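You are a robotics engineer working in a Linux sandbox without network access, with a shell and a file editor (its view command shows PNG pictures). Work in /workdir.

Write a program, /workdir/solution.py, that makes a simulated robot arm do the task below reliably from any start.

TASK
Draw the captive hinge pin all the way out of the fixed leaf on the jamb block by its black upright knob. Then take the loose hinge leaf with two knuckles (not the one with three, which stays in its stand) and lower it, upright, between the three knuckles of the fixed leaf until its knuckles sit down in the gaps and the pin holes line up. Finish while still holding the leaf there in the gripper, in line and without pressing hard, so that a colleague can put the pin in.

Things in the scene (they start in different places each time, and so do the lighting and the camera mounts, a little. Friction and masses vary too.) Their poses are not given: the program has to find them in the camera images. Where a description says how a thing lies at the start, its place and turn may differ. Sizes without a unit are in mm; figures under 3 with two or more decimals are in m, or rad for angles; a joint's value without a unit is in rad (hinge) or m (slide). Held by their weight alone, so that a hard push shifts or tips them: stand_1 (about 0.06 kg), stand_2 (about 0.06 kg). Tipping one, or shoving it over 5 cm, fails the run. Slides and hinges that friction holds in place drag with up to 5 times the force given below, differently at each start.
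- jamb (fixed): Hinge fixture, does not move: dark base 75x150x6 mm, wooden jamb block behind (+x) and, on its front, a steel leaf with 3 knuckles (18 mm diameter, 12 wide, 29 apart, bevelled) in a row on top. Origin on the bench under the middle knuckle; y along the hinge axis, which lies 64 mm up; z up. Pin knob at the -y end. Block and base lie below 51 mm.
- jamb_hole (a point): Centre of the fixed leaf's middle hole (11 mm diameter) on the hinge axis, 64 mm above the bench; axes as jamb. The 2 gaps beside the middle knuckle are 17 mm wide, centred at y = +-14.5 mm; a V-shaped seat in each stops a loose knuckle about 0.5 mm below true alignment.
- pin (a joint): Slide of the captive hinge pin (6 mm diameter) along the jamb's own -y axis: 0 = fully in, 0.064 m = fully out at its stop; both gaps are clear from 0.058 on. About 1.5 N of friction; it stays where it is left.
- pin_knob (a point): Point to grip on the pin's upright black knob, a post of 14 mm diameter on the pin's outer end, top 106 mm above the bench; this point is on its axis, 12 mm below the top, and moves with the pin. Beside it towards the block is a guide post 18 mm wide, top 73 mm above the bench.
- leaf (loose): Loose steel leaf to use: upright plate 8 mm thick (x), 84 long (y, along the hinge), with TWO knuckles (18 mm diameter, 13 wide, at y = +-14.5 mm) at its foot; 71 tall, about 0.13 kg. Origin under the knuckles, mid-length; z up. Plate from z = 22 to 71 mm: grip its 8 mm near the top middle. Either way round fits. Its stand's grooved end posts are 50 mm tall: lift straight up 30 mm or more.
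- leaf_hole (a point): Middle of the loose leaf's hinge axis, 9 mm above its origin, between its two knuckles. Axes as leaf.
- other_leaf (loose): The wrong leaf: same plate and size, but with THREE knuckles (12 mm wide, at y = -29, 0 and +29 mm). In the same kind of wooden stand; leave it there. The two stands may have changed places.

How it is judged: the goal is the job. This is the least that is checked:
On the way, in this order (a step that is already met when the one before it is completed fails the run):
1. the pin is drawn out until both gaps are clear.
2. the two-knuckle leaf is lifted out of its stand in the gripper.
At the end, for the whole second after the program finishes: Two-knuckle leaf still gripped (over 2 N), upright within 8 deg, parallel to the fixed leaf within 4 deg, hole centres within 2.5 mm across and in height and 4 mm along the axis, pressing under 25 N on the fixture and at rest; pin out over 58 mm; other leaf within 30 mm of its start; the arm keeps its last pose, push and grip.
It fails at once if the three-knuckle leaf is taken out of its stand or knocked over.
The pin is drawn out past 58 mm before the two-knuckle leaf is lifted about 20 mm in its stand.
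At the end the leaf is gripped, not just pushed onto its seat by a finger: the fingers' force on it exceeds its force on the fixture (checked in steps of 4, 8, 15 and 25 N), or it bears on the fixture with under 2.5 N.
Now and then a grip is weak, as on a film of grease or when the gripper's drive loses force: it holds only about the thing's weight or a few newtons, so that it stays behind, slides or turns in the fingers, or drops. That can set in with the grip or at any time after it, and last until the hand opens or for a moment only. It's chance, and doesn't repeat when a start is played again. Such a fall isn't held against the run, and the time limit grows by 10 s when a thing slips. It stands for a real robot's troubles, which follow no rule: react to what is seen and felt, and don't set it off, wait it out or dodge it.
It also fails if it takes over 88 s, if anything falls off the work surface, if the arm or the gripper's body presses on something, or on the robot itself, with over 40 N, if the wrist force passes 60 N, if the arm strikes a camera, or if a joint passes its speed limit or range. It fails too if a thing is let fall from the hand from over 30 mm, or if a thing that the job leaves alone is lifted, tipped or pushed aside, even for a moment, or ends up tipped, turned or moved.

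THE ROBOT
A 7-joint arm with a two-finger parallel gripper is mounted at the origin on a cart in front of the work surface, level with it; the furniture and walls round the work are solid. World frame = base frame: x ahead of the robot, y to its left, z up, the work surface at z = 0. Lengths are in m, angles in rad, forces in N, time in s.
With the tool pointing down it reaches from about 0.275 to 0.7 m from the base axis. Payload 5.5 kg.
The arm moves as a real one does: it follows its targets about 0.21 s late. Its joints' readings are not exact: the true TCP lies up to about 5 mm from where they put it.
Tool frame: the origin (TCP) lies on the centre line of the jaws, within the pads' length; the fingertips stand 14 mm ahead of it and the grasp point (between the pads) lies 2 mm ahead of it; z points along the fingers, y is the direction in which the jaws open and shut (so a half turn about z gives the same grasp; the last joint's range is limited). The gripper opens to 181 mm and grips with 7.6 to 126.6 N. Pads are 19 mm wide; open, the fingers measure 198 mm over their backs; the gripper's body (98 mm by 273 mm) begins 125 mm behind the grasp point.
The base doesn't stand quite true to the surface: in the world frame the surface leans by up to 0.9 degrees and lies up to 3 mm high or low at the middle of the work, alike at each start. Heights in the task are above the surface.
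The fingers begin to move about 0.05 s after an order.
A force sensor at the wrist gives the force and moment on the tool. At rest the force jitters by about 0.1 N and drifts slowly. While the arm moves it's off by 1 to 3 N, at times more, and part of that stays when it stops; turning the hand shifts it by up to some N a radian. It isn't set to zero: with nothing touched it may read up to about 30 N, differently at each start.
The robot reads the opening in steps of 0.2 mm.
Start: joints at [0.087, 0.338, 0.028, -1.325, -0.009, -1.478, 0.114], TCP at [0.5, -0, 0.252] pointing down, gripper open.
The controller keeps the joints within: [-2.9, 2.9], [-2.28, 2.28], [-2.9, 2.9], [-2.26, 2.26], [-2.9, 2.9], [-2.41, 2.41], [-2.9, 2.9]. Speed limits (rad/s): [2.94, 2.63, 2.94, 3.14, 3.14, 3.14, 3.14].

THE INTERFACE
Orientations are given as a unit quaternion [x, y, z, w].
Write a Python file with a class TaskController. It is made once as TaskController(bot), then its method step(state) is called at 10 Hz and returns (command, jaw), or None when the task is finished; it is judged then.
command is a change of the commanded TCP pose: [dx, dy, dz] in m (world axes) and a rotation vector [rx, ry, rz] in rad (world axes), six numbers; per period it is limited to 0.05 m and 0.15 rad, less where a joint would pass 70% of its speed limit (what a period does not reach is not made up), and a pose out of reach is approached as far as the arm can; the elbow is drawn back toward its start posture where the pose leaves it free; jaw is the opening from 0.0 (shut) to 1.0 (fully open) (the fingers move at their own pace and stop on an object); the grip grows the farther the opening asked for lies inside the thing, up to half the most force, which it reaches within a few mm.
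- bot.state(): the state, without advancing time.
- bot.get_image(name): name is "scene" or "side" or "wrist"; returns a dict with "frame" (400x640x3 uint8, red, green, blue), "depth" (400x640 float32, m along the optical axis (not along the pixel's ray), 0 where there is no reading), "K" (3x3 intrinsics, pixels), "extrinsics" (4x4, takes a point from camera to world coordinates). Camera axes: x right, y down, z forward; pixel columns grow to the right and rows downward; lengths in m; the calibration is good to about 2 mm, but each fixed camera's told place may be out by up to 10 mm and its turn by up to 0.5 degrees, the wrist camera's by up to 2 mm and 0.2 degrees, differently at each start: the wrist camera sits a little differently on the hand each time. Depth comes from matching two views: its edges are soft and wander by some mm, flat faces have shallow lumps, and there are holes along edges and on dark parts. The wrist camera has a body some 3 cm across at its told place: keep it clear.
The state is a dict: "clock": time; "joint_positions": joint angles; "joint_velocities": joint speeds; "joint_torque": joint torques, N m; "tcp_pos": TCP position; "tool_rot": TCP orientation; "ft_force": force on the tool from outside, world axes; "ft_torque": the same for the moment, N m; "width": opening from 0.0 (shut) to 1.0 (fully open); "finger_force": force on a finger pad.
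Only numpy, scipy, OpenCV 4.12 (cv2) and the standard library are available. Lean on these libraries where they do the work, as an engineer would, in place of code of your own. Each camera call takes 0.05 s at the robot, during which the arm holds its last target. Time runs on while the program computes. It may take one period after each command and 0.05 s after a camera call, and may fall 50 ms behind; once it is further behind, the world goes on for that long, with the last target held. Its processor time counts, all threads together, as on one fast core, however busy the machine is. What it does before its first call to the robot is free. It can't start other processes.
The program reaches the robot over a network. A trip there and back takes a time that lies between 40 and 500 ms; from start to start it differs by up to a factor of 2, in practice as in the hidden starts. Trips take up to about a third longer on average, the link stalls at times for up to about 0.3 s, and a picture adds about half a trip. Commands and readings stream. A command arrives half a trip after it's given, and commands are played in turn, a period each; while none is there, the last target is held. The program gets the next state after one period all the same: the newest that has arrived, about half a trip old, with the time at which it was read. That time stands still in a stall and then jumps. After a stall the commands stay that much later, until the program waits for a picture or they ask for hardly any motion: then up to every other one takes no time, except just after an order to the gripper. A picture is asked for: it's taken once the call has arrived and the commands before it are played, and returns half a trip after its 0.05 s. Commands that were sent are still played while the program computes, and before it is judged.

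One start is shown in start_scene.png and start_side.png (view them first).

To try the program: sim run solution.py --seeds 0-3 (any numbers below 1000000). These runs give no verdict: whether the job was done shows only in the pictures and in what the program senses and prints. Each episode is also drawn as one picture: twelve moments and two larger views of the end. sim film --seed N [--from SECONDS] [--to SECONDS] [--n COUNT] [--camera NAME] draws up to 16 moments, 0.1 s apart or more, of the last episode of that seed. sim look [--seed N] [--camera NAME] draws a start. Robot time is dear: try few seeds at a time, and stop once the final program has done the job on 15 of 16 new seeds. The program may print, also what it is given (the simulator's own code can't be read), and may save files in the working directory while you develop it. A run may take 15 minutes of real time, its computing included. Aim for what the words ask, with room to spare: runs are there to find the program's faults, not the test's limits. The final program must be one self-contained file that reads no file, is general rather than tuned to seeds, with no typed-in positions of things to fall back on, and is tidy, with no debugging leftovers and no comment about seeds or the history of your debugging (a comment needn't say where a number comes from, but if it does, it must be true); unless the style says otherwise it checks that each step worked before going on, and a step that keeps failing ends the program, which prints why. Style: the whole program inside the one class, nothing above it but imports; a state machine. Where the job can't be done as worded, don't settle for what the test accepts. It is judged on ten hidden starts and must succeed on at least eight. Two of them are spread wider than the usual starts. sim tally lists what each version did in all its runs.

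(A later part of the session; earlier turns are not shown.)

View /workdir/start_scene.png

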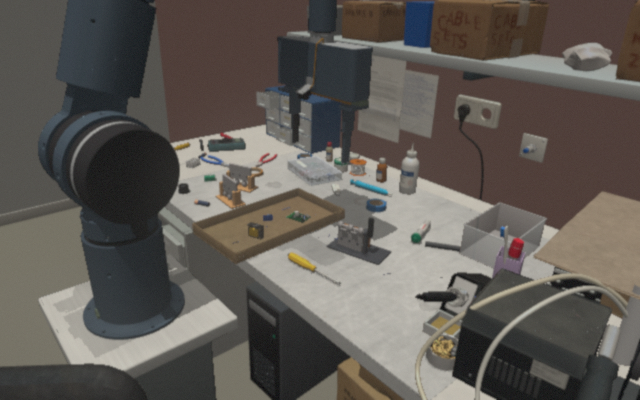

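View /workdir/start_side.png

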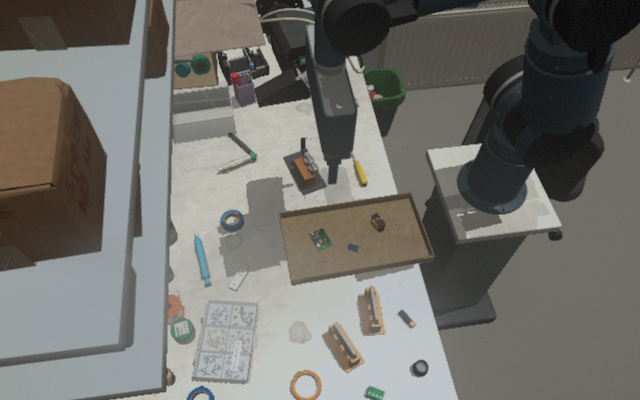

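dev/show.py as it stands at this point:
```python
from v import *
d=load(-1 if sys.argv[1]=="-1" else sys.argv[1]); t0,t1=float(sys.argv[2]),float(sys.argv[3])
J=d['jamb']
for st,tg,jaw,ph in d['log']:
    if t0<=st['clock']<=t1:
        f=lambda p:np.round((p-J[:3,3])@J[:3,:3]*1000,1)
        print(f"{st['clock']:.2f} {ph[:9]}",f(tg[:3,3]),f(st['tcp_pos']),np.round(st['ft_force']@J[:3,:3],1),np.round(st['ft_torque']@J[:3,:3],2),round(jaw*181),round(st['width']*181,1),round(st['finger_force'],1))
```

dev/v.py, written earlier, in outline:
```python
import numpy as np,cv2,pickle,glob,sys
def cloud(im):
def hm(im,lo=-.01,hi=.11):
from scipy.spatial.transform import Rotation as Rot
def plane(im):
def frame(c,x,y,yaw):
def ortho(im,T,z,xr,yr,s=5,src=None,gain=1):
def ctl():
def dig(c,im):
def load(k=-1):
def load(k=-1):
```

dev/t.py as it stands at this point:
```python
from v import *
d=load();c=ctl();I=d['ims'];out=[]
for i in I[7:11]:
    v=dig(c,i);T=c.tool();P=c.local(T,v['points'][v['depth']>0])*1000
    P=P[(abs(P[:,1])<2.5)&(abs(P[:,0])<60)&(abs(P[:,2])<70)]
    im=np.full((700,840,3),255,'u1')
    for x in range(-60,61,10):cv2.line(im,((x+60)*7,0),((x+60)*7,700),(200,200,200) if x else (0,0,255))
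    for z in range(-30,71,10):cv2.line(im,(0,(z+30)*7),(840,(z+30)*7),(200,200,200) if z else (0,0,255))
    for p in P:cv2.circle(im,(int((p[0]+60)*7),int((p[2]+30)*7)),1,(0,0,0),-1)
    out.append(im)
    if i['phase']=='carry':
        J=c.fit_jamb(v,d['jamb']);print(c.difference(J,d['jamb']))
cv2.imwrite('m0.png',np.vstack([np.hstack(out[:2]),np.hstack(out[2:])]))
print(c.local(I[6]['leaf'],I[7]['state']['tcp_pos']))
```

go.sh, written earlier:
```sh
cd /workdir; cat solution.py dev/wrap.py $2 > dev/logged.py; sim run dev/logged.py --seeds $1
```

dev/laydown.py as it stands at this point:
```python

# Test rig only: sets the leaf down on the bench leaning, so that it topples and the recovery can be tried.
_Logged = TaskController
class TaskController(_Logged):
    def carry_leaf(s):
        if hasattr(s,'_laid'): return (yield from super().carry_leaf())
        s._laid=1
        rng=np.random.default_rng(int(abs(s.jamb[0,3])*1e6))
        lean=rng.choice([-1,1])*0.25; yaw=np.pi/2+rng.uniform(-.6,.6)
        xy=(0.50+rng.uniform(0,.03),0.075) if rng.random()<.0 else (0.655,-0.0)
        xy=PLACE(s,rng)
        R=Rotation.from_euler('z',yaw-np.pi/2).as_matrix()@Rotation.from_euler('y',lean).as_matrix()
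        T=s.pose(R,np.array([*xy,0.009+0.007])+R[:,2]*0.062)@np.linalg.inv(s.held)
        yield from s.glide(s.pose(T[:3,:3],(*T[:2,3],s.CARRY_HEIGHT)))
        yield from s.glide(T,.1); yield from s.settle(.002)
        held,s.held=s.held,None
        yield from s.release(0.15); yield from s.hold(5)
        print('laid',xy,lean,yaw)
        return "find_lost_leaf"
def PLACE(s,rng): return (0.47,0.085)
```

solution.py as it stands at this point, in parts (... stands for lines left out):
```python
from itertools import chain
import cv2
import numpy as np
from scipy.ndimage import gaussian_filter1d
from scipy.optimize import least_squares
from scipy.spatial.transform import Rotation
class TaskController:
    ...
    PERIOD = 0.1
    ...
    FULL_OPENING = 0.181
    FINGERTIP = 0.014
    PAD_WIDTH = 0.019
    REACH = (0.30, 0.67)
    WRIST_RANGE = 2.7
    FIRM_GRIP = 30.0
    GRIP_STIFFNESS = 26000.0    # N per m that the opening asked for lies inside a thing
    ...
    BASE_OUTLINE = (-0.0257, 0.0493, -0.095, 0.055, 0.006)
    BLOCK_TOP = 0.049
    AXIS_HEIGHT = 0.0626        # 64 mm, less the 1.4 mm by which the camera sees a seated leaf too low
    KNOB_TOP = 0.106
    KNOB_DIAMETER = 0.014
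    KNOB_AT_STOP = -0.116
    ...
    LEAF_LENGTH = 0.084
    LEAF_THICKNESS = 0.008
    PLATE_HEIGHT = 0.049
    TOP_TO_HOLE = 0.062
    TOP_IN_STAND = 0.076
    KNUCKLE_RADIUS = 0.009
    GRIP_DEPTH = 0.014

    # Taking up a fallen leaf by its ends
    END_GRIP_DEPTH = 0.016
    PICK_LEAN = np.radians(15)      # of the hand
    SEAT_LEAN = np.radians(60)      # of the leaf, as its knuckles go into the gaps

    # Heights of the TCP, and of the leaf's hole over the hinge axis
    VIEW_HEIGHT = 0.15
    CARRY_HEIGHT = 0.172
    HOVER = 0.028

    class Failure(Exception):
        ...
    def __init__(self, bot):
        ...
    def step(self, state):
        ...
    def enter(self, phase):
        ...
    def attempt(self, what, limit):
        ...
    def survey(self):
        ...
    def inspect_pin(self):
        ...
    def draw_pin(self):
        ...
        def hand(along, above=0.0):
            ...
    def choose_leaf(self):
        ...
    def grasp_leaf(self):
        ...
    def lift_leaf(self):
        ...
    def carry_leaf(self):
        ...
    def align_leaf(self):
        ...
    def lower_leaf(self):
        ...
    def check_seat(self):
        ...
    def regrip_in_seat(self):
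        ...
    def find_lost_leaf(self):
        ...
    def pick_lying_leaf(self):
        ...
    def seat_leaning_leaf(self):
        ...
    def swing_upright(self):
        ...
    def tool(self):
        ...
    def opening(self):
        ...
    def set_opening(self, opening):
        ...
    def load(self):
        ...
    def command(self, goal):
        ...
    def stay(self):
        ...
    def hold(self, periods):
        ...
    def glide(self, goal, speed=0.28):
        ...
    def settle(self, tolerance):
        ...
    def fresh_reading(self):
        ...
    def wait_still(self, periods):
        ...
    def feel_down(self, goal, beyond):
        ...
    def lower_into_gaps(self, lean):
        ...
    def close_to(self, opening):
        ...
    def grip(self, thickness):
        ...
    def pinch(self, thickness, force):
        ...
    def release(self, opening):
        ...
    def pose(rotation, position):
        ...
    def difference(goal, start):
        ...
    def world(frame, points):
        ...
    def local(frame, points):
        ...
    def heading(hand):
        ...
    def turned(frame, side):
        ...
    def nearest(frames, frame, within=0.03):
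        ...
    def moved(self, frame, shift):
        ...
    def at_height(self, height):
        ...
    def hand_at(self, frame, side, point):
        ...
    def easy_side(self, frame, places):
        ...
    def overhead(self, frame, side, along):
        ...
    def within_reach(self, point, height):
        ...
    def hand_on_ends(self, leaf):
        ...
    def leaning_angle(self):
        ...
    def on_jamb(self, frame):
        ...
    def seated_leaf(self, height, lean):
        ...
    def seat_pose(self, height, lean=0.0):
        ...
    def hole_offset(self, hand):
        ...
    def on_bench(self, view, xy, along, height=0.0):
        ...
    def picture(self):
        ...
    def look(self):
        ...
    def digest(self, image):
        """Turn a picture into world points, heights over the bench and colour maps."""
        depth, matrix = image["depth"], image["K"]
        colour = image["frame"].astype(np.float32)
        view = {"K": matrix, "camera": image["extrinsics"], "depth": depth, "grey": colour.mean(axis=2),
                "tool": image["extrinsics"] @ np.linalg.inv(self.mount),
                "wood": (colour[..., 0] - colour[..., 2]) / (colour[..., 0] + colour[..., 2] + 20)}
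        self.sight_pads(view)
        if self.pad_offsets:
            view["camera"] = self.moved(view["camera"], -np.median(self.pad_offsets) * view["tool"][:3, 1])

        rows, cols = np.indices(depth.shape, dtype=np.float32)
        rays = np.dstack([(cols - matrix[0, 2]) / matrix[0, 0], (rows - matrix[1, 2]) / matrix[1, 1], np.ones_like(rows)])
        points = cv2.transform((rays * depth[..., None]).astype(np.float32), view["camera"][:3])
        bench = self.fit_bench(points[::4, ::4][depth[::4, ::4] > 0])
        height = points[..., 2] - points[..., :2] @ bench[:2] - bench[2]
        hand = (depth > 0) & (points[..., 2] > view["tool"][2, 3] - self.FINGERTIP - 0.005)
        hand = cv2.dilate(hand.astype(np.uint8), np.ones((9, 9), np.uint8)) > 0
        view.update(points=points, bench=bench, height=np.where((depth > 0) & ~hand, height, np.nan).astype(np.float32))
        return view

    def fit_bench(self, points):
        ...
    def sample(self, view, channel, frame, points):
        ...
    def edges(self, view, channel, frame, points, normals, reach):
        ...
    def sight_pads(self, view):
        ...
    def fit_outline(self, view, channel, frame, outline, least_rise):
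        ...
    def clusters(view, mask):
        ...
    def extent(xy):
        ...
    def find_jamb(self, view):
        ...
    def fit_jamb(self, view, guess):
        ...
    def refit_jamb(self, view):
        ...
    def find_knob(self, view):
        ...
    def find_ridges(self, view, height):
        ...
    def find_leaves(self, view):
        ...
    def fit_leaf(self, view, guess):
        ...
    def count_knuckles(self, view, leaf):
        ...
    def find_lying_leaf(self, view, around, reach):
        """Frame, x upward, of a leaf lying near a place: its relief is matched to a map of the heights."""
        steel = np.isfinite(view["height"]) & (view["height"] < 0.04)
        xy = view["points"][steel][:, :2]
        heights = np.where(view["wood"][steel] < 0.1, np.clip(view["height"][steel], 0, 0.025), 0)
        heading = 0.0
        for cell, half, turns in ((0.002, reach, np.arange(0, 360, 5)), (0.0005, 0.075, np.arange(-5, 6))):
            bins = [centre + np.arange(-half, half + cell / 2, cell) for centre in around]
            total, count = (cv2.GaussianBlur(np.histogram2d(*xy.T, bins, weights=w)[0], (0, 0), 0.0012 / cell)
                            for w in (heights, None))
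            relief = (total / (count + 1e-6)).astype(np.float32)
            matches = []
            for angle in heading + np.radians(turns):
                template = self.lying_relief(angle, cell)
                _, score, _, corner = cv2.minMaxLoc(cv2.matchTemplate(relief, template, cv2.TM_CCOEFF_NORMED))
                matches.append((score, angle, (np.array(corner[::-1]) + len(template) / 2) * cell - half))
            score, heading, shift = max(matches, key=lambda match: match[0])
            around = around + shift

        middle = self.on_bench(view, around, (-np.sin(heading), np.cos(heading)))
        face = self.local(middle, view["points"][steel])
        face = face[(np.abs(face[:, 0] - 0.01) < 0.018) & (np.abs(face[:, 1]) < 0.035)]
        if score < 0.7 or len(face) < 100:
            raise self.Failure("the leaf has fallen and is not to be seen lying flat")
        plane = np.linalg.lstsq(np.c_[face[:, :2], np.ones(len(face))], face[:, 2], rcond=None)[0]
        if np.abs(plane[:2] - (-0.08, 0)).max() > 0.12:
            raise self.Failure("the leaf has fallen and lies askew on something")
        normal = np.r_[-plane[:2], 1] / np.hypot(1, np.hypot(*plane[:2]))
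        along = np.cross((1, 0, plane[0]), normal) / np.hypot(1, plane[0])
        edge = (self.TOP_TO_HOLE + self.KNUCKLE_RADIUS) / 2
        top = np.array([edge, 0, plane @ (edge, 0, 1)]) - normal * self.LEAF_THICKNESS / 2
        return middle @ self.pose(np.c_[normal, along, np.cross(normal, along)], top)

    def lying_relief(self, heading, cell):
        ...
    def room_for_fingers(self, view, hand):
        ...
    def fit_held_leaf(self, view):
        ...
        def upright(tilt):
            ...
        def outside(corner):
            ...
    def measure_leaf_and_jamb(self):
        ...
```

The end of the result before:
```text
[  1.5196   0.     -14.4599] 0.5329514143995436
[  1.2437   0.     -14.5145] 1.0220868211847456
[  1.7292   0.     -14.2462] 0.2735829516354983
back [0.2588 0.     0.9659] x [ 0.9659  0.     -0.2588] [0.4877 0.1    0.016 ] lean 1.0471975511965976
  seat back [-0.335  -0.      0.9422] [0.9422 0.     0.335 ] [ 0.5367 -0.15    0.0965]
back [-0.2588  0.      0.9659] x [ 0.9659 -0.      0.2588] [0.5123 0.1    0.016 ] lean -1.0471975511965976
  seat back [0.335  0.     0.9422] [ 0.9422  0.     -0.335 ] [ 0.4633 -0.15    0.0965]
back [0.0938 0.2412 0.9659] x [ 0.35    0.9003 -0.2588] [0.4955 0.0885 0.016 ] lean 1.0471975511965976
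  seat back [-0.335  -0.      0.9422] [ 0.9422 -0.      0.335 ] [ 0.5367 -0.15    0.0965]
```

```bash
cd /workdir; sed -i 's/np.radians(15)      #/np.radians(12)      #/; s/np.radians(60)      #/np.radians(65)      #/' solution.py; sed -i 's/return (0.47,0.085)/return (0.47,0.09)/' dev/laydown.py; sh dev/go.sh 3,6 dev/laydown.py
```

```text
seed 3: ran (44.9 s, 0.16 s of it while the program computed)
  peaks (forces smoothed over 0.04 s; joint_speed as a share of its limit): {'wrist_N': 23.95, 'joint_speed': 0.48}
  printed:
    /workdir/data/r_1799215265_b442.pkl
    2.6 inspect_pin
    6.1 draw_pin knob -64.7 pads [0.6 0.8 0.8]
    14.2 inspect_pin
    15.6 choose_leaf knob -114.7 pads [0.6 0.8 0.8 0.8]
    20.2 grasp_leaf knuckles 2
    23.6 lift_leaf
    24.2 find_lost_leaf
    27.7 choose_leaf
    29.5 grasp_leaf knuckles 2
    33.0 lift_leaf
    35.2 carry_leaf
    laid (0.47, 0.09) 0.25 1.1857559093987313
    40.4 find_lost_leaf
    Stopped in find_lost_leaf: the leaf has fallen and is not to be seen lying flat.
    end load [-1.1 -0.7 -0.1] grip 0
seed 6: ran (33.0 s, 0.12 s of it while the program computed)
  peaks (forces smoothed over 0.04 s; joint_speed as a share of its limit): {'wrist_N': 16.54, 'joint_speed': 0.5}
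  printed:
    /workdir/data/r_1799215265_2747.pkl
    0.8 inspect_pin
    3.8 draw_pin knob -54.4 pads [1.3 1.4]
    12.2 inspect_pin
    13.6 choose_leaf knob -115.6 pads [1.3 1.4 1.4]
    17.8 grasp_leaf knuckles 2
    21.1 lift_leaf
    23.3 carry_leaf
    laid (0.47, 0.09) -0.25 1.0698401445158994
    28.4 find_lost_leaf
    Stopped in find_lost_leaf: the leaf has fallen and lies askew on something.
    end load [ 0.3  1.4 -0.2] grip 0
seed 3 drawn, picture: /workdir/pics/film_17_3.png
seed 6 drawn, picture: /workdir/pics/film_17_6.png
2 run
```

```bash
cd /workdir; python3 dev/show.py b442 23.2 26; python3 -c "
import sys;sys.path.insert(0,'dev')
from v import *
cv2.imwrite('m0.png',cv2.resize(np.vstack([np.hstack([i['frame'][:300,120:520,::-1],hm(i,-.005,.035)[:300,120:520]]) for i in (load(k)['ims'][-1] for k in('b442','2747'))]),None,fx=2,fy=2))"
```

View /workdir/m0.png

```text
23.26 grasp_lea [210.3 576.   65.7] [210.3 575.7  65.9] [1.5 0.3 0.4] [ 0.01 -0.02 -0.  ] 6 10.2 0.0
23.35 grasp_lea [210.3 576.   65.7] [210.2 575.7  65.8] [1.6 0.2 0.2] [ 0.02 -0.02 -0.01] 0 9.1 0.0
23.46 grasp_lea [210.3 576.   65.7] [210.1 575.7  65.8] [ 3.4 -0.5  0.2] [-0.06 -0.18  0.  ] 0 7.8 13.8
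23.55 lift_leaf [210.3 576.   66.5] [210.1 575.6  65.7] [1.8 1.  0.8] [ 0.18  0.02 -0.  ] 0 7.8 49.6
23.65 lift_leaf [210.3 576.   68.7] [210.1 575.5  65.7] [1.9 0.6 1.3] [ 0.08 -0.03 -0.01] 0 7.8 35.6
23.75 lift_leaf [210.3 576.   68.7] [210.  575.5  65.7] [1.7 0.5 0.9] [ 0.04 -0.07 -0.  ] 28 8.0 8.5
23.85 lift_leaf [210.3 576.   68.7] [209.9 575.4  65.6] [1.7 0.4 1. ] [ 0.01 -0.1  -0.01] 28 8.0 8.4
23.96 lift_leaf [210.3 576.   68.7] [209.9 575.4  65.6] [1.8 0.3 1. ] [-0.01 -0.15 -0.01] 28 8.0 8.3
24.05 lift_leaf [210.3 576.   68.7] [209.8 575.5  65.6] [1.9 0.4 0.5] [ 0.01 -0.04 -0.  ] 28 8.2 0.0
24.15 lift_leaf [210.3 576.   68.7] [210.2 575.9  65.9] [ 1.7  0.6 -0. ] [ 0.04 -0.08 -0.01] 28 22.3 0.0
24.25 find_lost [210.3 575.9  71.1] [210.4 575.9  66.9] [1.5 0.4 0.3] [ 0.   -0.03 -0.01] 28 27.3 0.0
24.36 find_lost [210.3 575.9  77.8] [210.3 575.9  67.3] [ 1.3  0.2 -0. ] [ 0.01 -0.02 -0.01] 28 28.0 0.0
24.45 find_lost [210.3 575.9  87.7] [210.2 576.   67.5] [1.3 0.1 0.1] [ 0.01 -0.02 -0.01] 28 28.0 0.0
24.55 find_lost [210.2 575.8 100. ] [210.1 576.1  67.6] [1.3 0.3 0. ] [ 0.02 -0.02 -0.01] 28 28.0 0.0
24.65 find_lost [210.2 575.7 113.7] [209.9 576.   67.9] [ 1.7  0.3 -0. ] [ 0.   -0.03 -0.01] 28 28.0 0.0
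24.75 find_lost [210.1 575.7 127.9] [209.5 575.4  69.4] [ 1.6  0.1 -0.5] [ 0.01 -0.03 -0.  ] 28 28.0 0.0
24.85 find_lost [210.  575.6 141.5] [209.7 574.7  74.8] [ 1.5  0.3 -1. ] [ 0.02 -0.01 -0.  ] 28 28.0 0.0
24.95 find_lost [210.  575.5 153.8] [210.4 573.8  84.4] [1.1 0.3 0.5] [ 0.01 -0.02 -0.01] 28 28.0 0.0
25.05 find_lost [210.  575.5 163.8] [210.4 574.4  96.4] [2.4 0.8 0.3] [-0.04 -0.03 -0.  ] 28 28.0 0.0
25.15 find_lost [209.9 575.5 170.4] [209.1 577.7 109.1] [ 1.6  0.8 -0.3] [0.09 0.03 0.01] 28 28.0 0.0
25.25 find_lost [209.9 575.4 172.8] [208.7 578.9 122.6] [ 2.3  0.5 -0.4] [ 0.02 -0.01 -0.01] 28 28.0 0.0
25.35 find_lost [209.3 571.9 172.8] [208.8 578.8 136.1] [1.5 0.1 0.1] [-0.   -0.02 -0.01] 110 28.0 0.0
25.45 find_lost [207.8 562.5 172.8] [208.9 578.7 148.6] [1.3 0.6 1. ] [-0.   -0.02 -0.02] 110 28.0 0.0
25.55 find_lost [205.5 549.2 172.7] [209.2 578.3 159.2] [1.9 0.6 1. ] [ 0.01 -0.01 -0.  ] 110 28.0 0.0
25.65 find_lost [203.  533.9 172.6] [209.7 577.6 166.5] [1.6 0.3 1. ] [ 0.01 -0.01 -0.01] 110 28.3 0.0
25.75 find_lost [200.5 518.7 172.5] [209.8 576.3 170.1] [1.5 1.1 0.4] [ 0.04 -0.04 -0.02] 110 43.1 0.0
25.85 find_lost [198.2 505.4 172.5] [211.1 573.6 173.2] [2.6 0.7 1.3] [ 0.12 -0.1  -0.02] 110 64.1 0.0
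25.95 find_lost [196.7 496.  172.4] [209.7 565.3 174.9] [ 1.4 -0.2 -0.6] [ 0.05  0.   -0.02] 110 85.9 0.0
```

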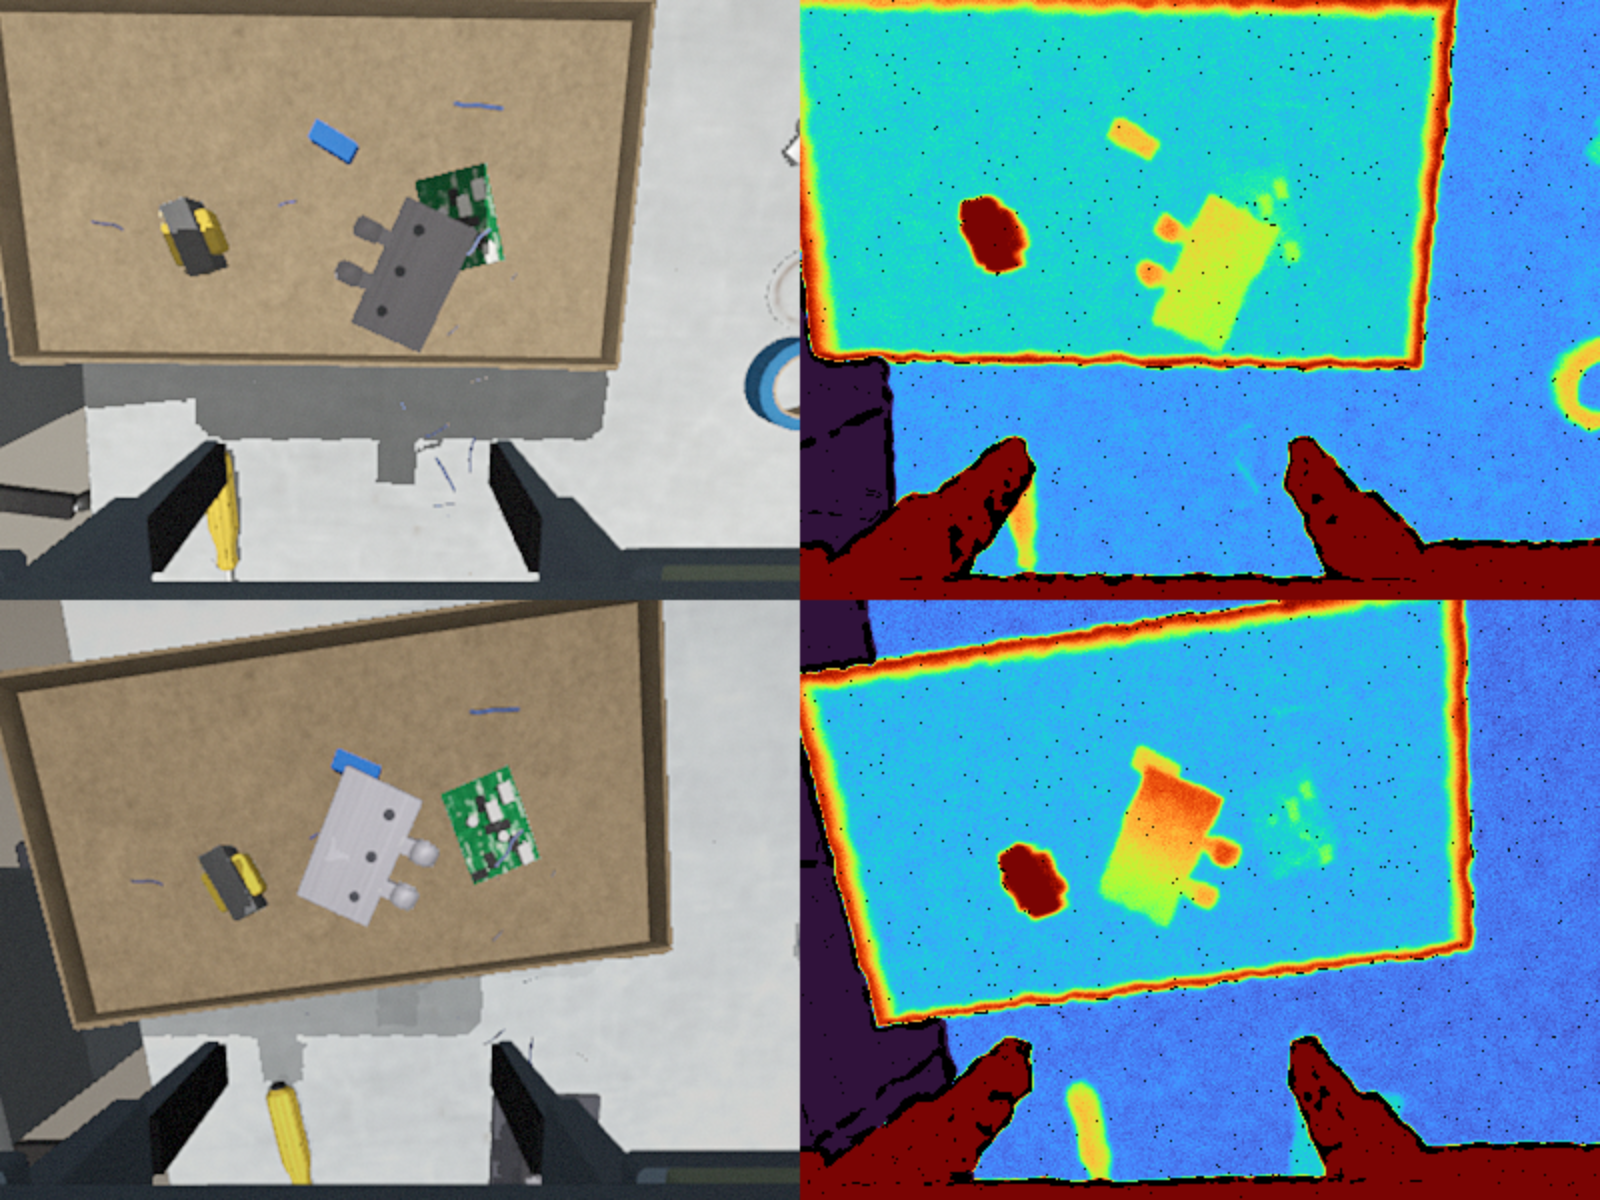

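```bash
cd /workdir; python3 - <<'E'
s=open('solution.py').read()
s=s.replace("self.fit_bench(points[::4, ::4][depth[::4, ::4] > 0])",'self.fit_bench(points[::4, ::4][(depth[::4, ::4] > 0) & (view["wood"][::4, ::4] < 0.1)])')
s=s.replace("max() > 0.12:","max() > 0.25:")
open('solution.py','w').write(s)
open('dev/sol_dbg.py','w').write(s.replace("            around = around + shift\n","            around = around + shift; print(score,np.degrees(heading),around); self.dbg.append(relief);self.dbg.append(self.lying_relief(heading,cell))\n").replace("        normal = np.r_[-plane","        print(plane)\n        normal = np.r_[-plane"))
E
cat > dev/t.py <<'E'
from v import *
from sol_dbg import TaskController as C
import time
for k in('b442','2747'):
    i=load(k)['ims'][-1];c=C(None);c.dbg=[];v=dig(c,i);print(v['bench']);t=time.time()
    try:
        L=c.find_lying_leaf(v,np.array([.47,.09]),.2);print(L,c.room_for_fingers(v,c.hand_on_ends(L)))
    except Exception as e:print(e)
    print(time.time()-t)
    cv2.imwrite(f'm{int(k=="2747")}.png',np.hstack([cv2.resize(np.clip(x*1e4,0,255).astype('u1'),(400,400)) for x in c.dbg]))
E
python3 dev/t.py
```

View /workdir/m0.png

```text
[-0.0011 -0.0005  0.0035]
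1.0 0.0 [0.371 0.221]
0.0 -5.0 [0.3523 0.2023]
the leaf has fallen and is not to be seen lying flat
0.08001160621643066
[-0.0007 -0.      0.0014]
0.9120009541511536 150.0 [0.449 0.101]
0.9169620871543884 150.0 [0.4492 0.1002]
[ 0.0024 -0.1994  0.0197]
[[-0.0951  0.4909 -0.866   0.4189]
 [-0.1705  0.8491  0.5     0.1187]
 [ 0.9808  0.1952  0.003   0.017 ]
 [ 0.      0.      0.      1.    ]] True
0.08193111419677734
```

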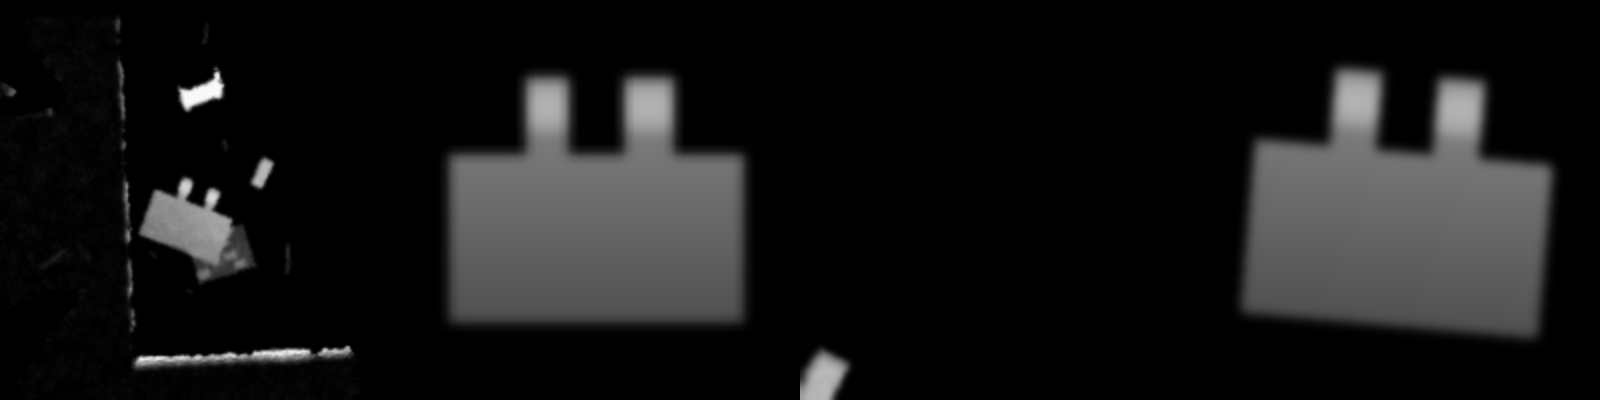

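```bash
cd /workdir; python3 - <<'E'
s=open('solution.py').read()
s=s.replace("""            relief = (total / (count + 1e-6)).astype(np.float32)
""","""            ripple = 0.001 * (np.indices(total.shape).sum(axis=0) % 2)      # keeps blank patches from matching
            relief = (total / (count + 1e-6) + ripple).astype(np.float32)
""")
open('solution.py','w').write(s)
E
sed -i 's/return (0.47,0.09)/return (0.47,0.09) if s.jamb[1,3]>-.16 else (0.55,-0.05)/' dev/laydown.py; sh dev/go.sh 3,6 dev/laydown.py
```

```text
seed 3: ran (85.36 s, 0.22 s of it while the program computed)
  peaks (forces smoothed over 0.04 s; joint_speed as a share of its limit): {'wrist_N': 23.93, 'joint_speed': 0.48}
  printed:
    /workdir/data/r_1799215344_835b.pkl
    2.6 inspect_pin
    6.1 draw_pin knob -63.9 pads [0.6 0.8 0.8]
    14.2 inspect_pin
    15.6 choose_leaf knob -114.5 pads [0.6 0.8 0.8 0.8]
    20.1 grasp_leaf knuckles 2
    23.5 lift_leaf
    24.2 find_lost_leaf
    27.6 choose_leaf
    29.4 grasp_leaf knuckles 2
    32.9 lift_leaf
    35.0 carry_leaf
    laid (0.55, -0.05) 0.25 1.6074948175569408
    40.9 find_lost_leaf
    43.9 pick_lying_leaf
    57.5 seat_leaning_leaf
    67.5 swing_upright
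    72.8 check_seat
    74.6 align_leaf off [34.8 -0.2 -6.9] tilt 24.0 held [10.1  0.   4.4] 0.0
    76.5 lower_leaf off [-1.1 -0.3 29.7] tilt 0.3 held [10.   0.   4.5] 0.0
    83.0 check_seat
    The pin is out and the leaf is held in its seat.
    end off [ 0.4 -0.  -0.8] tilt 0.2 held [10.1  0.   4.4] 0.0 load [-0.1 -0.5  0.3] grip 63
seed 6: ran (46.01 s, 0.23 s of it while the program computed)
  peaks (forces smoothed over 0.04 s; joint_speed as a share of its limit): {'wrist_N': 16.33, 'joint_speed': 0.5}
  printed:
    /workdir/data/r_1799215344_3b16.pkl
    0.8 inspect_pin
    3.8 draw_pin knob -54.4 pads [1.3 1.4]
    12.2 inspect_pin
    13.6 choose_leaf knob -115.6 pads [1.3 1.4 1.4]
    17.8 grasp_leaf knuckles 2
    21.1 lift_leaf
    21.9 find_lost_leaf
    24.9 choose_leaf
    26.6 grasp_leaf knuckles 2
    30.0 lift_leaf
    32.2 carry_leaf
    laid (0.47, 0.09) 0.25 1.2956424417200565
    37.4 find_lost_leaf
    40.4 pick_lying_leaf
    Stopped in pick_lying_leaf: the fallen leaf lies too close to other things to be gripped.
    end load [ 7.2  3.  -0.8] grip 0
seed 3 drawn, picture: /workdir/pics/film_19_3.png
seed 6 drawn, picture: /workdir/pics/film_19_6.png
2 run
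```

```bash
cd /workdir; python3 - <<'E'
import sys;sys.path.insert(0,'dev')
from v import *
for k,f in enumerate(sorted(glob.glob('data/r_*'))):
    L=load(k)['log'];out=[]
    for n in range(1,len(L)):
        if L[n][3]=='lift_leaf' and L[n-1][3]!='lift_leaf': out.append([round(l[0]['finger_force']) for l in L[n-2:n+12]])
    print(f[-8:-4],out)
E
python3 dev/show.py 835b 49 74.5 | awk 'NR%3==0'; sim film --seed 3 --from 64 --to 85 --n 12 --camera scene;sim film --seed 3 --from 64 --to 85 --n 12 --camera wrist
```

```text
e710 []
9c60 [[0, 15, 51, 63, 63, 63, 63, 63, 63, 63, 63, 63, 63, 63]]
12b1 [[0, 0, 36, 63, 63, 63, 63, 63, 63, 63, 63, 63, 63, 63]]
6c94 [[0, 5, 59, 63, 63, 63, 63, 63, 63, 63, 63, 63, 63, 63]]
aeb1 [[0, 13, 59, 47, 5, 5, 5, 5, 5, 5, 5, 5, 5, 5], [1, 29, 63, 63, 63, 63, 63, 63, 63, 63, 63, 63, 63, 63]]
ba3e [[0, 15, 59, 63, 63, 63, 63, 63, 63, 63, 63, 63, 63, 63]]
8a62 [[0, 0, 36, 63, 63, 63, 63, 63, 63, 63, 63, 63, 63, 63]]
cece [[0, 0, 35, 63, 63, 63, 63, 63, 63, 63, 63, 63, 63, 63]]
2747 [[0, 0, 36, 63, 42, 41, 41, 41, 41, 41, 41, 41, 41, 41]]
b442 [[0, 14, 50, 36, 9, 8, 8, 0, 0, 0, 0, 0, 0, 0], [0, 4, 50, 63, 63, 63, 63, 63, 63, 63, 63, 63, 63, 63]]
3b16 [[0, 0, 36, 63, 15, 14, 14, 14, 14, 0, 0, 0, 0, 0], [0, 1, 36, 63, 63, 63, 63, 63, 63, 63, 63, 63, 63, 63]]
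835b [[0, 4, 59, 47, 13, 13, 13, 0, 0, 0, 0, 0, 0, 0], [0, 4, 50, 63, 63, 63, 63, 63, 63, 63, 63, 63, 63, 63]]
49.24 pick_lyin [198.2 178.3  25.8] [198.3 178.5  47.8] [ 3.2 -0.4  0.7] [-0.01 -0.41  0.  ] 100 99.9 0.0
49.54 pick_lyin [198.2 178.3  25.8] [198.2 178.3  30.1] [2.8 0.  0.1] [ 0.  -0.4  0. ] 100 99.9 0.0
49.84 pick_lyin [198.2 178.3  23.4] [198.5 178.3  26.4] [ 3.  -0.4  0.1] [-0.02 -0.4   0.  ] 100 99.9 0.0
50.14 pick_lyin [198.2 178.3  21. ] [198.2 178.3  24.9] [ 3.1 -0.4  0. ] [-0.   -0.39  0.  ] 100 99.9 0.0
50.44 pick_lyin [198.2 178.3  18.6] [198.3 178.3  23.1] [ 2.8 -0.1  0.2] [-0.   -0.39  0.01] 100 99.9 0.0
50.74 pick_lyin [198.2 178.3  16.8] [198.6 178.2  21.3] [ 2.9 -0.2  0. ] [-0.   -0.39  0.  ] 100 99.9 0.0
51.04 pick_lyin [198.2 178.3  15.6] [198.9 178.2  19.7] [ 2.9 -0.3  0.2] [-0.01 -0.4   0.02] 100 99.9 0.0
51.34 pick_lyin [198.2 178.3  14.9] [198.5 178.2  17.1] [ 2.7 -0.2  0. ] [ 0.01 -0.4   0.  ] 100 99.9 0.0
51.64 pick_lyin [198.2 178.3  14.5] [198.5 178.2  16. ] [ 2.8  0.  -0.2] [-0.01 -0.4   0.01] 100 99.9 0.0
51.94 pick_lyin [198.2 178.3  14.2] [198.4 178.2  15.3] [ 2.8 -0.3  0.1] [ 0.   -0.39  0.  ] 100 99.9 0.0
52.24 pick_lyin [198.2 178.3  13.9] [198.4 178.2  14.7] [ 3.2 -0.1  0.2] [-0.01 -0.39  0.01] 100 99.9 0.0
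52.54 pick_lyin [198.2 178.3  13.6] [198.3 178.2  14.2] [ 2.8  0.  -0. ] [-0.01 -0.39  0.  ] 100 99.9 0.0
52.84 pick_lyin [198.2 178.3  13.3] [198.2 178.2  13.8] [ 2.9 -0.3  0. ] [-0.  -0.4  0. ] 100 99.9 0.0
53.14 pick_lyin [198.2 178.3  13. ] [198.2 178.2  13.4] [ 2.8 -0.2  0.2] [-0.01 -0.39  0.01] 100 99.9 0.0
53.44 pick_lyin [198.2 178.3  12.7] [198.1 178.3  13. ] [ 3.  -0.2  0.1] [-0.01 -0.4   0.01] 100 99.9 0.0
53.75 pick_lyin [198.2 178.3  12.4] [198.1 178.2  12.7] [ 2.9 -0.2 -0.1] [-0.01 -0.39  0.  ] 100 99.9 0.0
54.04 pick_lyin [198.2 178.3  12.1] [198.1 178.2  12.4] [ 2.7 -0.   0.4] [ 0.02 -0.37 -0.  ] 100 99.9 0.2
54.34 pick_lyin [198.2 178.3  11.8] [198.2 178.2  12.5] [2.8 0.  0.3] [ 0.01 -0.33  0.01] 100 99.9 0.1
54.64 pick_lyin [198.2 178.3  11.8] [198.5 178.2  12.5] [ 2.8 -0.1  0.2] [-0.01 -0.4   0.01] 100 99.9 0.0
54.94 pick_lyin [198.2 178.3  11.8] [198.5 178.2  12.3] [ 2.9 -0.5  1.5] [ 0.08 -0.33  0.  ] 100 99.9 0.7
55.24 pick_lyin [198.2 178.3  11.8] [198.5 178.2  12.2] [ 3.1 -0.1  3. ] [ 0.17 -0.31 -0.02] 87 99.9 1.4
55.54 pick_lyin [198.2 178.3  11.8] [198.5 178.8  12.1] [3.2 4.  4.9] [ 1.37 -0.21 -0.22] 83 88.2 2.4
55.84 pick_lyin [198.2 178.3  11.8] [198.4 178.2  12.3] [2.8 0.9 0.9] [ 0.26 -0.36 -0.03] 0 83.9 3.7
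56.14 pick_lyin [198.1 178.3  26.4] [198.4 177.8  12.3] [ 2.5 -0.7  1.7] [-0.15 -0.19  0.06] 0 83.2 64.0
56.44 pick_lyin [198.  178.3  61.8] [199.  178.1  13. ] [ 2.7 -0.2 -1.5] [-0.02 -0.47 -0.  ] 0 83.2 63.3
56.75 pick_lyin [197.9 178.2 105.5] [197.  178.4  33.4] [ 3.5 -0.9 -1.6] [-0.01 -0.52 -0.01] 0 83.2 63.3
57.04 pick_lyin [197.8 178.2 145.1] [198.4 178.2  70.7] [ 3.  -0.7 -1.4] [-0.01 -0.48 -0.  ] 0 83.2 63.3
57.34 pick_lyin [197.8 178.2 168. ] [198.6 178.2 113.8] [ 2.5  0.7 -0.6] [-0.02 -0.47  0.01] 0 83.2 63.3
57.64 seat_lean [187.4 166.9 169.8] [198.6 178.2 150.5] [ 3.  -0.8 -1.3] [-0.01 -0.47  0.01] 0 83.2 63.3
57.94 seat_lean [144.3 119.5 169.6] [198.7 178.  167.5] [ 2.8 -0.1 -2.1] [ 0.01 -0.46 -0.  ] 0 83.2 63.3
58.24 seat_lean [ 89.2  59.1 169.5] [184.4 160.2 169.7] [ 2.7  0.6 -1.5] [ 0.06 -0.47 -0.01] 0 83.2 63.3
58.54 seat_lean [ 46.1  11.7 169.3] [140.2 109.1 173.4] [ 2.9  0.2 -0.6] [ 0.02 -0.1   0.01] 0 83.2 63.3
58.84 seat_lean [ 35.8   0.4 167.1] [ 85.9  50.6 174.2] [ 2.5  0.9 -1.5] [-0.04  0.31 -0.  ] 0 83.2 63.3
59.14 seat_lean [ 35.9   0.4 144.3] [ 46.9   9.  173.9] [ 0.8 -0.6 -1.1] [-0.08  0.61 -0.03] 0 83.2 63.3
59.44 seat_lean [ 35.9   0.4 121.5] [ 39.3   0.6 167.1] [ 2.4 -0.  -0. ] [0.01 0.53 0.01] 0 83.2 63.3
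59.74 seat_lean [ 35.9   0.4 119.3] [ 36.8   0.8 140. ] [ 2.4  0.4 -1. ] [ 0.02  0.55 -0.01] 0 83.2 63.3
60.04 seat_lean [ 35.9   0.4 119.3] [ 35.5   0.1 121.9] [ 2.5 -0.3 -1.1] [ 0.    0.57 -0.  ] 0 83.2 63.3
60.34 seat_lean [ 35.9   0.4 119.3] [ 36.1  -0.2 120.4] [ 3.   0.1 -0.8] [-0.    0.54  0.02] 0 83.2 63.3
61.06 seat_lean [ 37.1   0.  115.5] [ 36.    0.1 119.7] [ 2.8 -0.3 -0.5] [0.01 0.55 0.01] 0 83.2 63.3
61.35 seat_lean [ 38.2  -0.4 110.9] [ 36.1   0.2 119.5] [ 2.2  0.1 -0.5] [0.04 0.59 0.02] 0 83.2 63.3
61.65 seat_lean [ 38.2  -0.4 108.5] [ 37.5   0.1 114.5] [2.6 0.3 0.1] [-0.01  0.57  0.01] 0 83.2 63.3
61.95 seat_lean [ 38.2  -0.4 106.1] [ 37.7  -1.  111. ] [ 2.9 -0.1 -0.4] [-0.02  0.55 -0.  ] 0 83.2 63.3
62.26 seat_lean [ 38.2  -0.4 103.7] [ 38.3  -0.6 108.5] [ 3.  -0.1 -0.7] [0.   0.55 0.01] 0 83.2 63.3
62.55 seat_lean [ 38.2  -0.4 101.3] [ 38.4  -0.5 106.1] [ 2.8 -0.3 -0.5] [-0.01  0.54 -0.  ] 0 83.2 63.3
62.86 seat_lean [38.2 -0.4 98.9] [ 38.5  -0.5 103.6] [ 2.7 -0.2 -0.3] [-0.    0.54  0.01] 0 83.2 63.3
63.15 seat_lean [38.2 -0.4 96.6] [ 38.5  -0.5 101.3] [ 2.4  0.2 -0.5] [-0.01  0.54  0.01] 0 83.2 63.3
63.45 seat_lean [38.2 -0.4 95.1] [38.5 -0.5 98.9] [ 2.9 -0.  -0.3] [-0.01  0.55  0.  ] 0 83.2 63.3
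63.75 seat_lean [38.2 -0.4 94.2] [38.4 -0.5 96.8] [ 2.7 -0.3 -0.7] [-0.01  0.55  0.01] 0 83.2 63.3
64.05 seat_lean [38.2 -0.4 93.6] [38.5 -0.4 95.4] [ 2.6 -0.5 -0.7] [-0.    0.55  0.01] 0 83.2 63.3
64.35 seat_lean [38.2 -0.4 93.3] [38.6 -0.4 94.5] [ 3.1 -0.2 -0.4] [-0.    0.53  0.01] 0 83.2 63.3
64.65 seat_lean [38.2 -0.4 93. ] [38.6 -0.3 94. ] [ 2.6 -0.  -0.3] [-0.01  0.54  0.  ] 0 83.2 63.3
64.95 seat_lean [38.2 -0.4 92.7] [38.7 -0.3 93.6] [ 2.4 -0.3  0.2] [-0.02  0.64 -0.01] 0 83.2 63.3
65.26 seat_lean [38.2 -0.4 92.4] [38.7 -0.3 93.3] [ 1.6 -0.4  0.9] [-0.04  0.77 -0.02] 0 83.2 63.3
65.55 seat_lean [38.2 -0.4 92.1] [38.8 -0.2 93. ] [ 1.4 -0.4  1.4] [-0.06  0.87 -0.02] 0 83.2 63.3
65.86 seat_lean [38.2 -0.4 91.8] [38.2 -0.9 92.8] [ 2.1 -0.1  0.5] [ 0.02  0.73 -0.  ] 0 83.2 63.3
66.15 seat_lean [38.2 -0.4 91.5] [38.2 -0.9 92.5] [ 1.4 -0.4  0.8] [-0.13  0.91 -0.03] 0 83.2 63.3
66.45 seat_lean [38.2 -0.4 91.2] [38.3 -0.7 92.2] [ 0.9 -0.3  1.9] [-0.13  0.96 -0.04] 0 83.2 63.3
66.75 seat_lean [38.5 -0.5 92. ] [38.5 -0.5 91.9] [0.4 0.  3.2] [-0.08  1.08 -0.03] 0 83.2 63.3
67.05 seat_lean [38.5 -0.5 92. ] [38.4 -0.5 91.6] [0.2 0.  3.3] [-0.03  1.13 -0.03] 0 83.2 63.3
67.36 seat_lean [38.4 -0.4 91.6] [38.4 -0.4 91.6] [-0.3 -0.8  3. ] [-0.28  1.24 -0.06] 0 83.2 63.3
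67.65 swing_upr [38.4 -0.4 91.6] [38.4 -0.4 91.6] [-0.4 -0.9  2.9] [-0.3   1.3  -0.07] 84 83.2 63.3
67.95 swing_upr [38.4 -0.4 91.6] [38.2 -0.1 91.5] [ 1.1 -0.5  0.9] [-0.14  0.99 -0.04] 84 83.9 8.2
68.25 swing_upr [38.4 -0.4 91.6] [38.3 -0.1 91.6] [ 1.3 -0.3  0.8] [-0.15  0.95 -0.03] 84 83.9 8.1
68.55 swing_upr [35.5 -0.4 96.1] [38.1  0.2 91.5] [ 1.4 -0.3  0.7] [-0.12  0.87 -0.03] 84 83.9 8.1
68.85 swing_upr [ 32.1  -0.4 100.3] [37.3  0.2 91.5] [ 2.8 -0.2 -0.2] [-0.    0.57  0.01] 84 83.9 8.1
69.16 swing_upr [ 28.3  -0.4 103.9] [35.9  0.7 95.7] [ 3.1 -0.  -0.7] [-0.01  0.54 -0.  ] 84 83.9 8.1
69.45 swing_upr [ 24.1  -0.5 107.1] [ 33.6   0.5 100.9] [ 2.9  0.3 -0.6] [-0.01  0.54  0.01] 84 83.9 8.1
69.75 swing_upr [ 19.6  -0.5 109.7] [ 30.4  -0.9 105.4] [ 3.1  0.3 -0.4] [0.01 0.55 0.01] 84 83.9 8.1
70.05 swing_upr [ 14.9  -0.5 111.7] [ 26.4  -1.9 109. ] [ 3.3 -0.2 -0.3] [-0.    0.54 -0.  ] 84 83.9 8.1
70.35 swing_upr [ 10.   -0.5 113.2] [ 20.2  -0.9 110.3] [ 3.3 -0.1 -0.7] [ 0.01  0.55 -0.01] 84 83.9 8.1
70.66 swing_upr [  5.   -0.6 114.1] [ 14.9  -0.9 112.2] [ 3.3  0.2 -1.1] [0.   0.54 0.  ] 84 83.9 8.1
70.95 swing_upr [  0.   -0.6 114.4] [  9.9  -1.2 113.6] [ 3.4  0.1 -0.7] [ 0.    0.54 -0.  ] 84 83.9 8.1
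71.25 swing_upr [ -3.3  -0.6 114.2] [  5.   -1.  114.4] [ 3.2 -0.  -0.8] [-0.    0.56 -0.  ] 84 83.9 8.1
71.56 swing_upr [ -3.3  -0.6 114.2] [  0.1  -0.8 114.7] [ 3.2  0.  -0.7] [ 0.    0.54 -0.01] 84 83.9 8.1
71.85 swing_upr [ -3.3  -0.6 114.2] [ -2.8  -0.7 114.7] [ 3.   0.1 -0.6] [-0.02  0.55  0.  ] 84 83.9 8.1
72.15 swing_upr [ -3.3  -0.6 114.2] [ -3.1  -0.7 114.6] [ 2.8 -0.2 -0.7] [-0.01  0.55  0.01] 84 83.9 8.1
72.45 swing_upr [ -3.3  -0.6 114.2] [ -3.2  -0.7 114.5] [ 2.8 -0.3 -0.5] [-0.01  0.54 -0.  ] 0 83.9 8.1
72.75 swing_upr [ -3.2  -0.8 114.8] [ -3.2  -0.8 114.8] [ 2.7 -0.  -0.5] [-0.01  0.54  0.01] 0 83.4 52.1
73.52 check_sea [ -3.2  -0.8 114.8] [ -3.6  -0.6 114.8] [ 2.8 -0.1 -0.6] [-0.01  0.54  0.01] 0 83.2 63.3
73.81 check_sea [ -3.2  -0.8 118.3] [ -3.7  -0.5 114.8] [ 2.8  0.  -0.6] [-0.    0.54  0.01] 0 83.2 63.3
74.11 check_sea [ -3.1  -0.8 131.1] [ -3.9  -0.4 114.7] [ 3.1 -0.2 -0.6] [-0.01  0.53  0.01] 0 83.2 63.3
74.41 check_sea [ -3.1  -0.7 141.8] [ -4.3  -0.1 120.2] [ 3.  -0.3 -1. ] [-0.01  0.54  0.  ] 0 83.2 63.3
picture: /workdir/pics/part_1_3.png
picture: /workdir/pics/part_2_3.png
```

View /workdir/pics/part_2_3.png

View /workdir/pics/film_19_3.png

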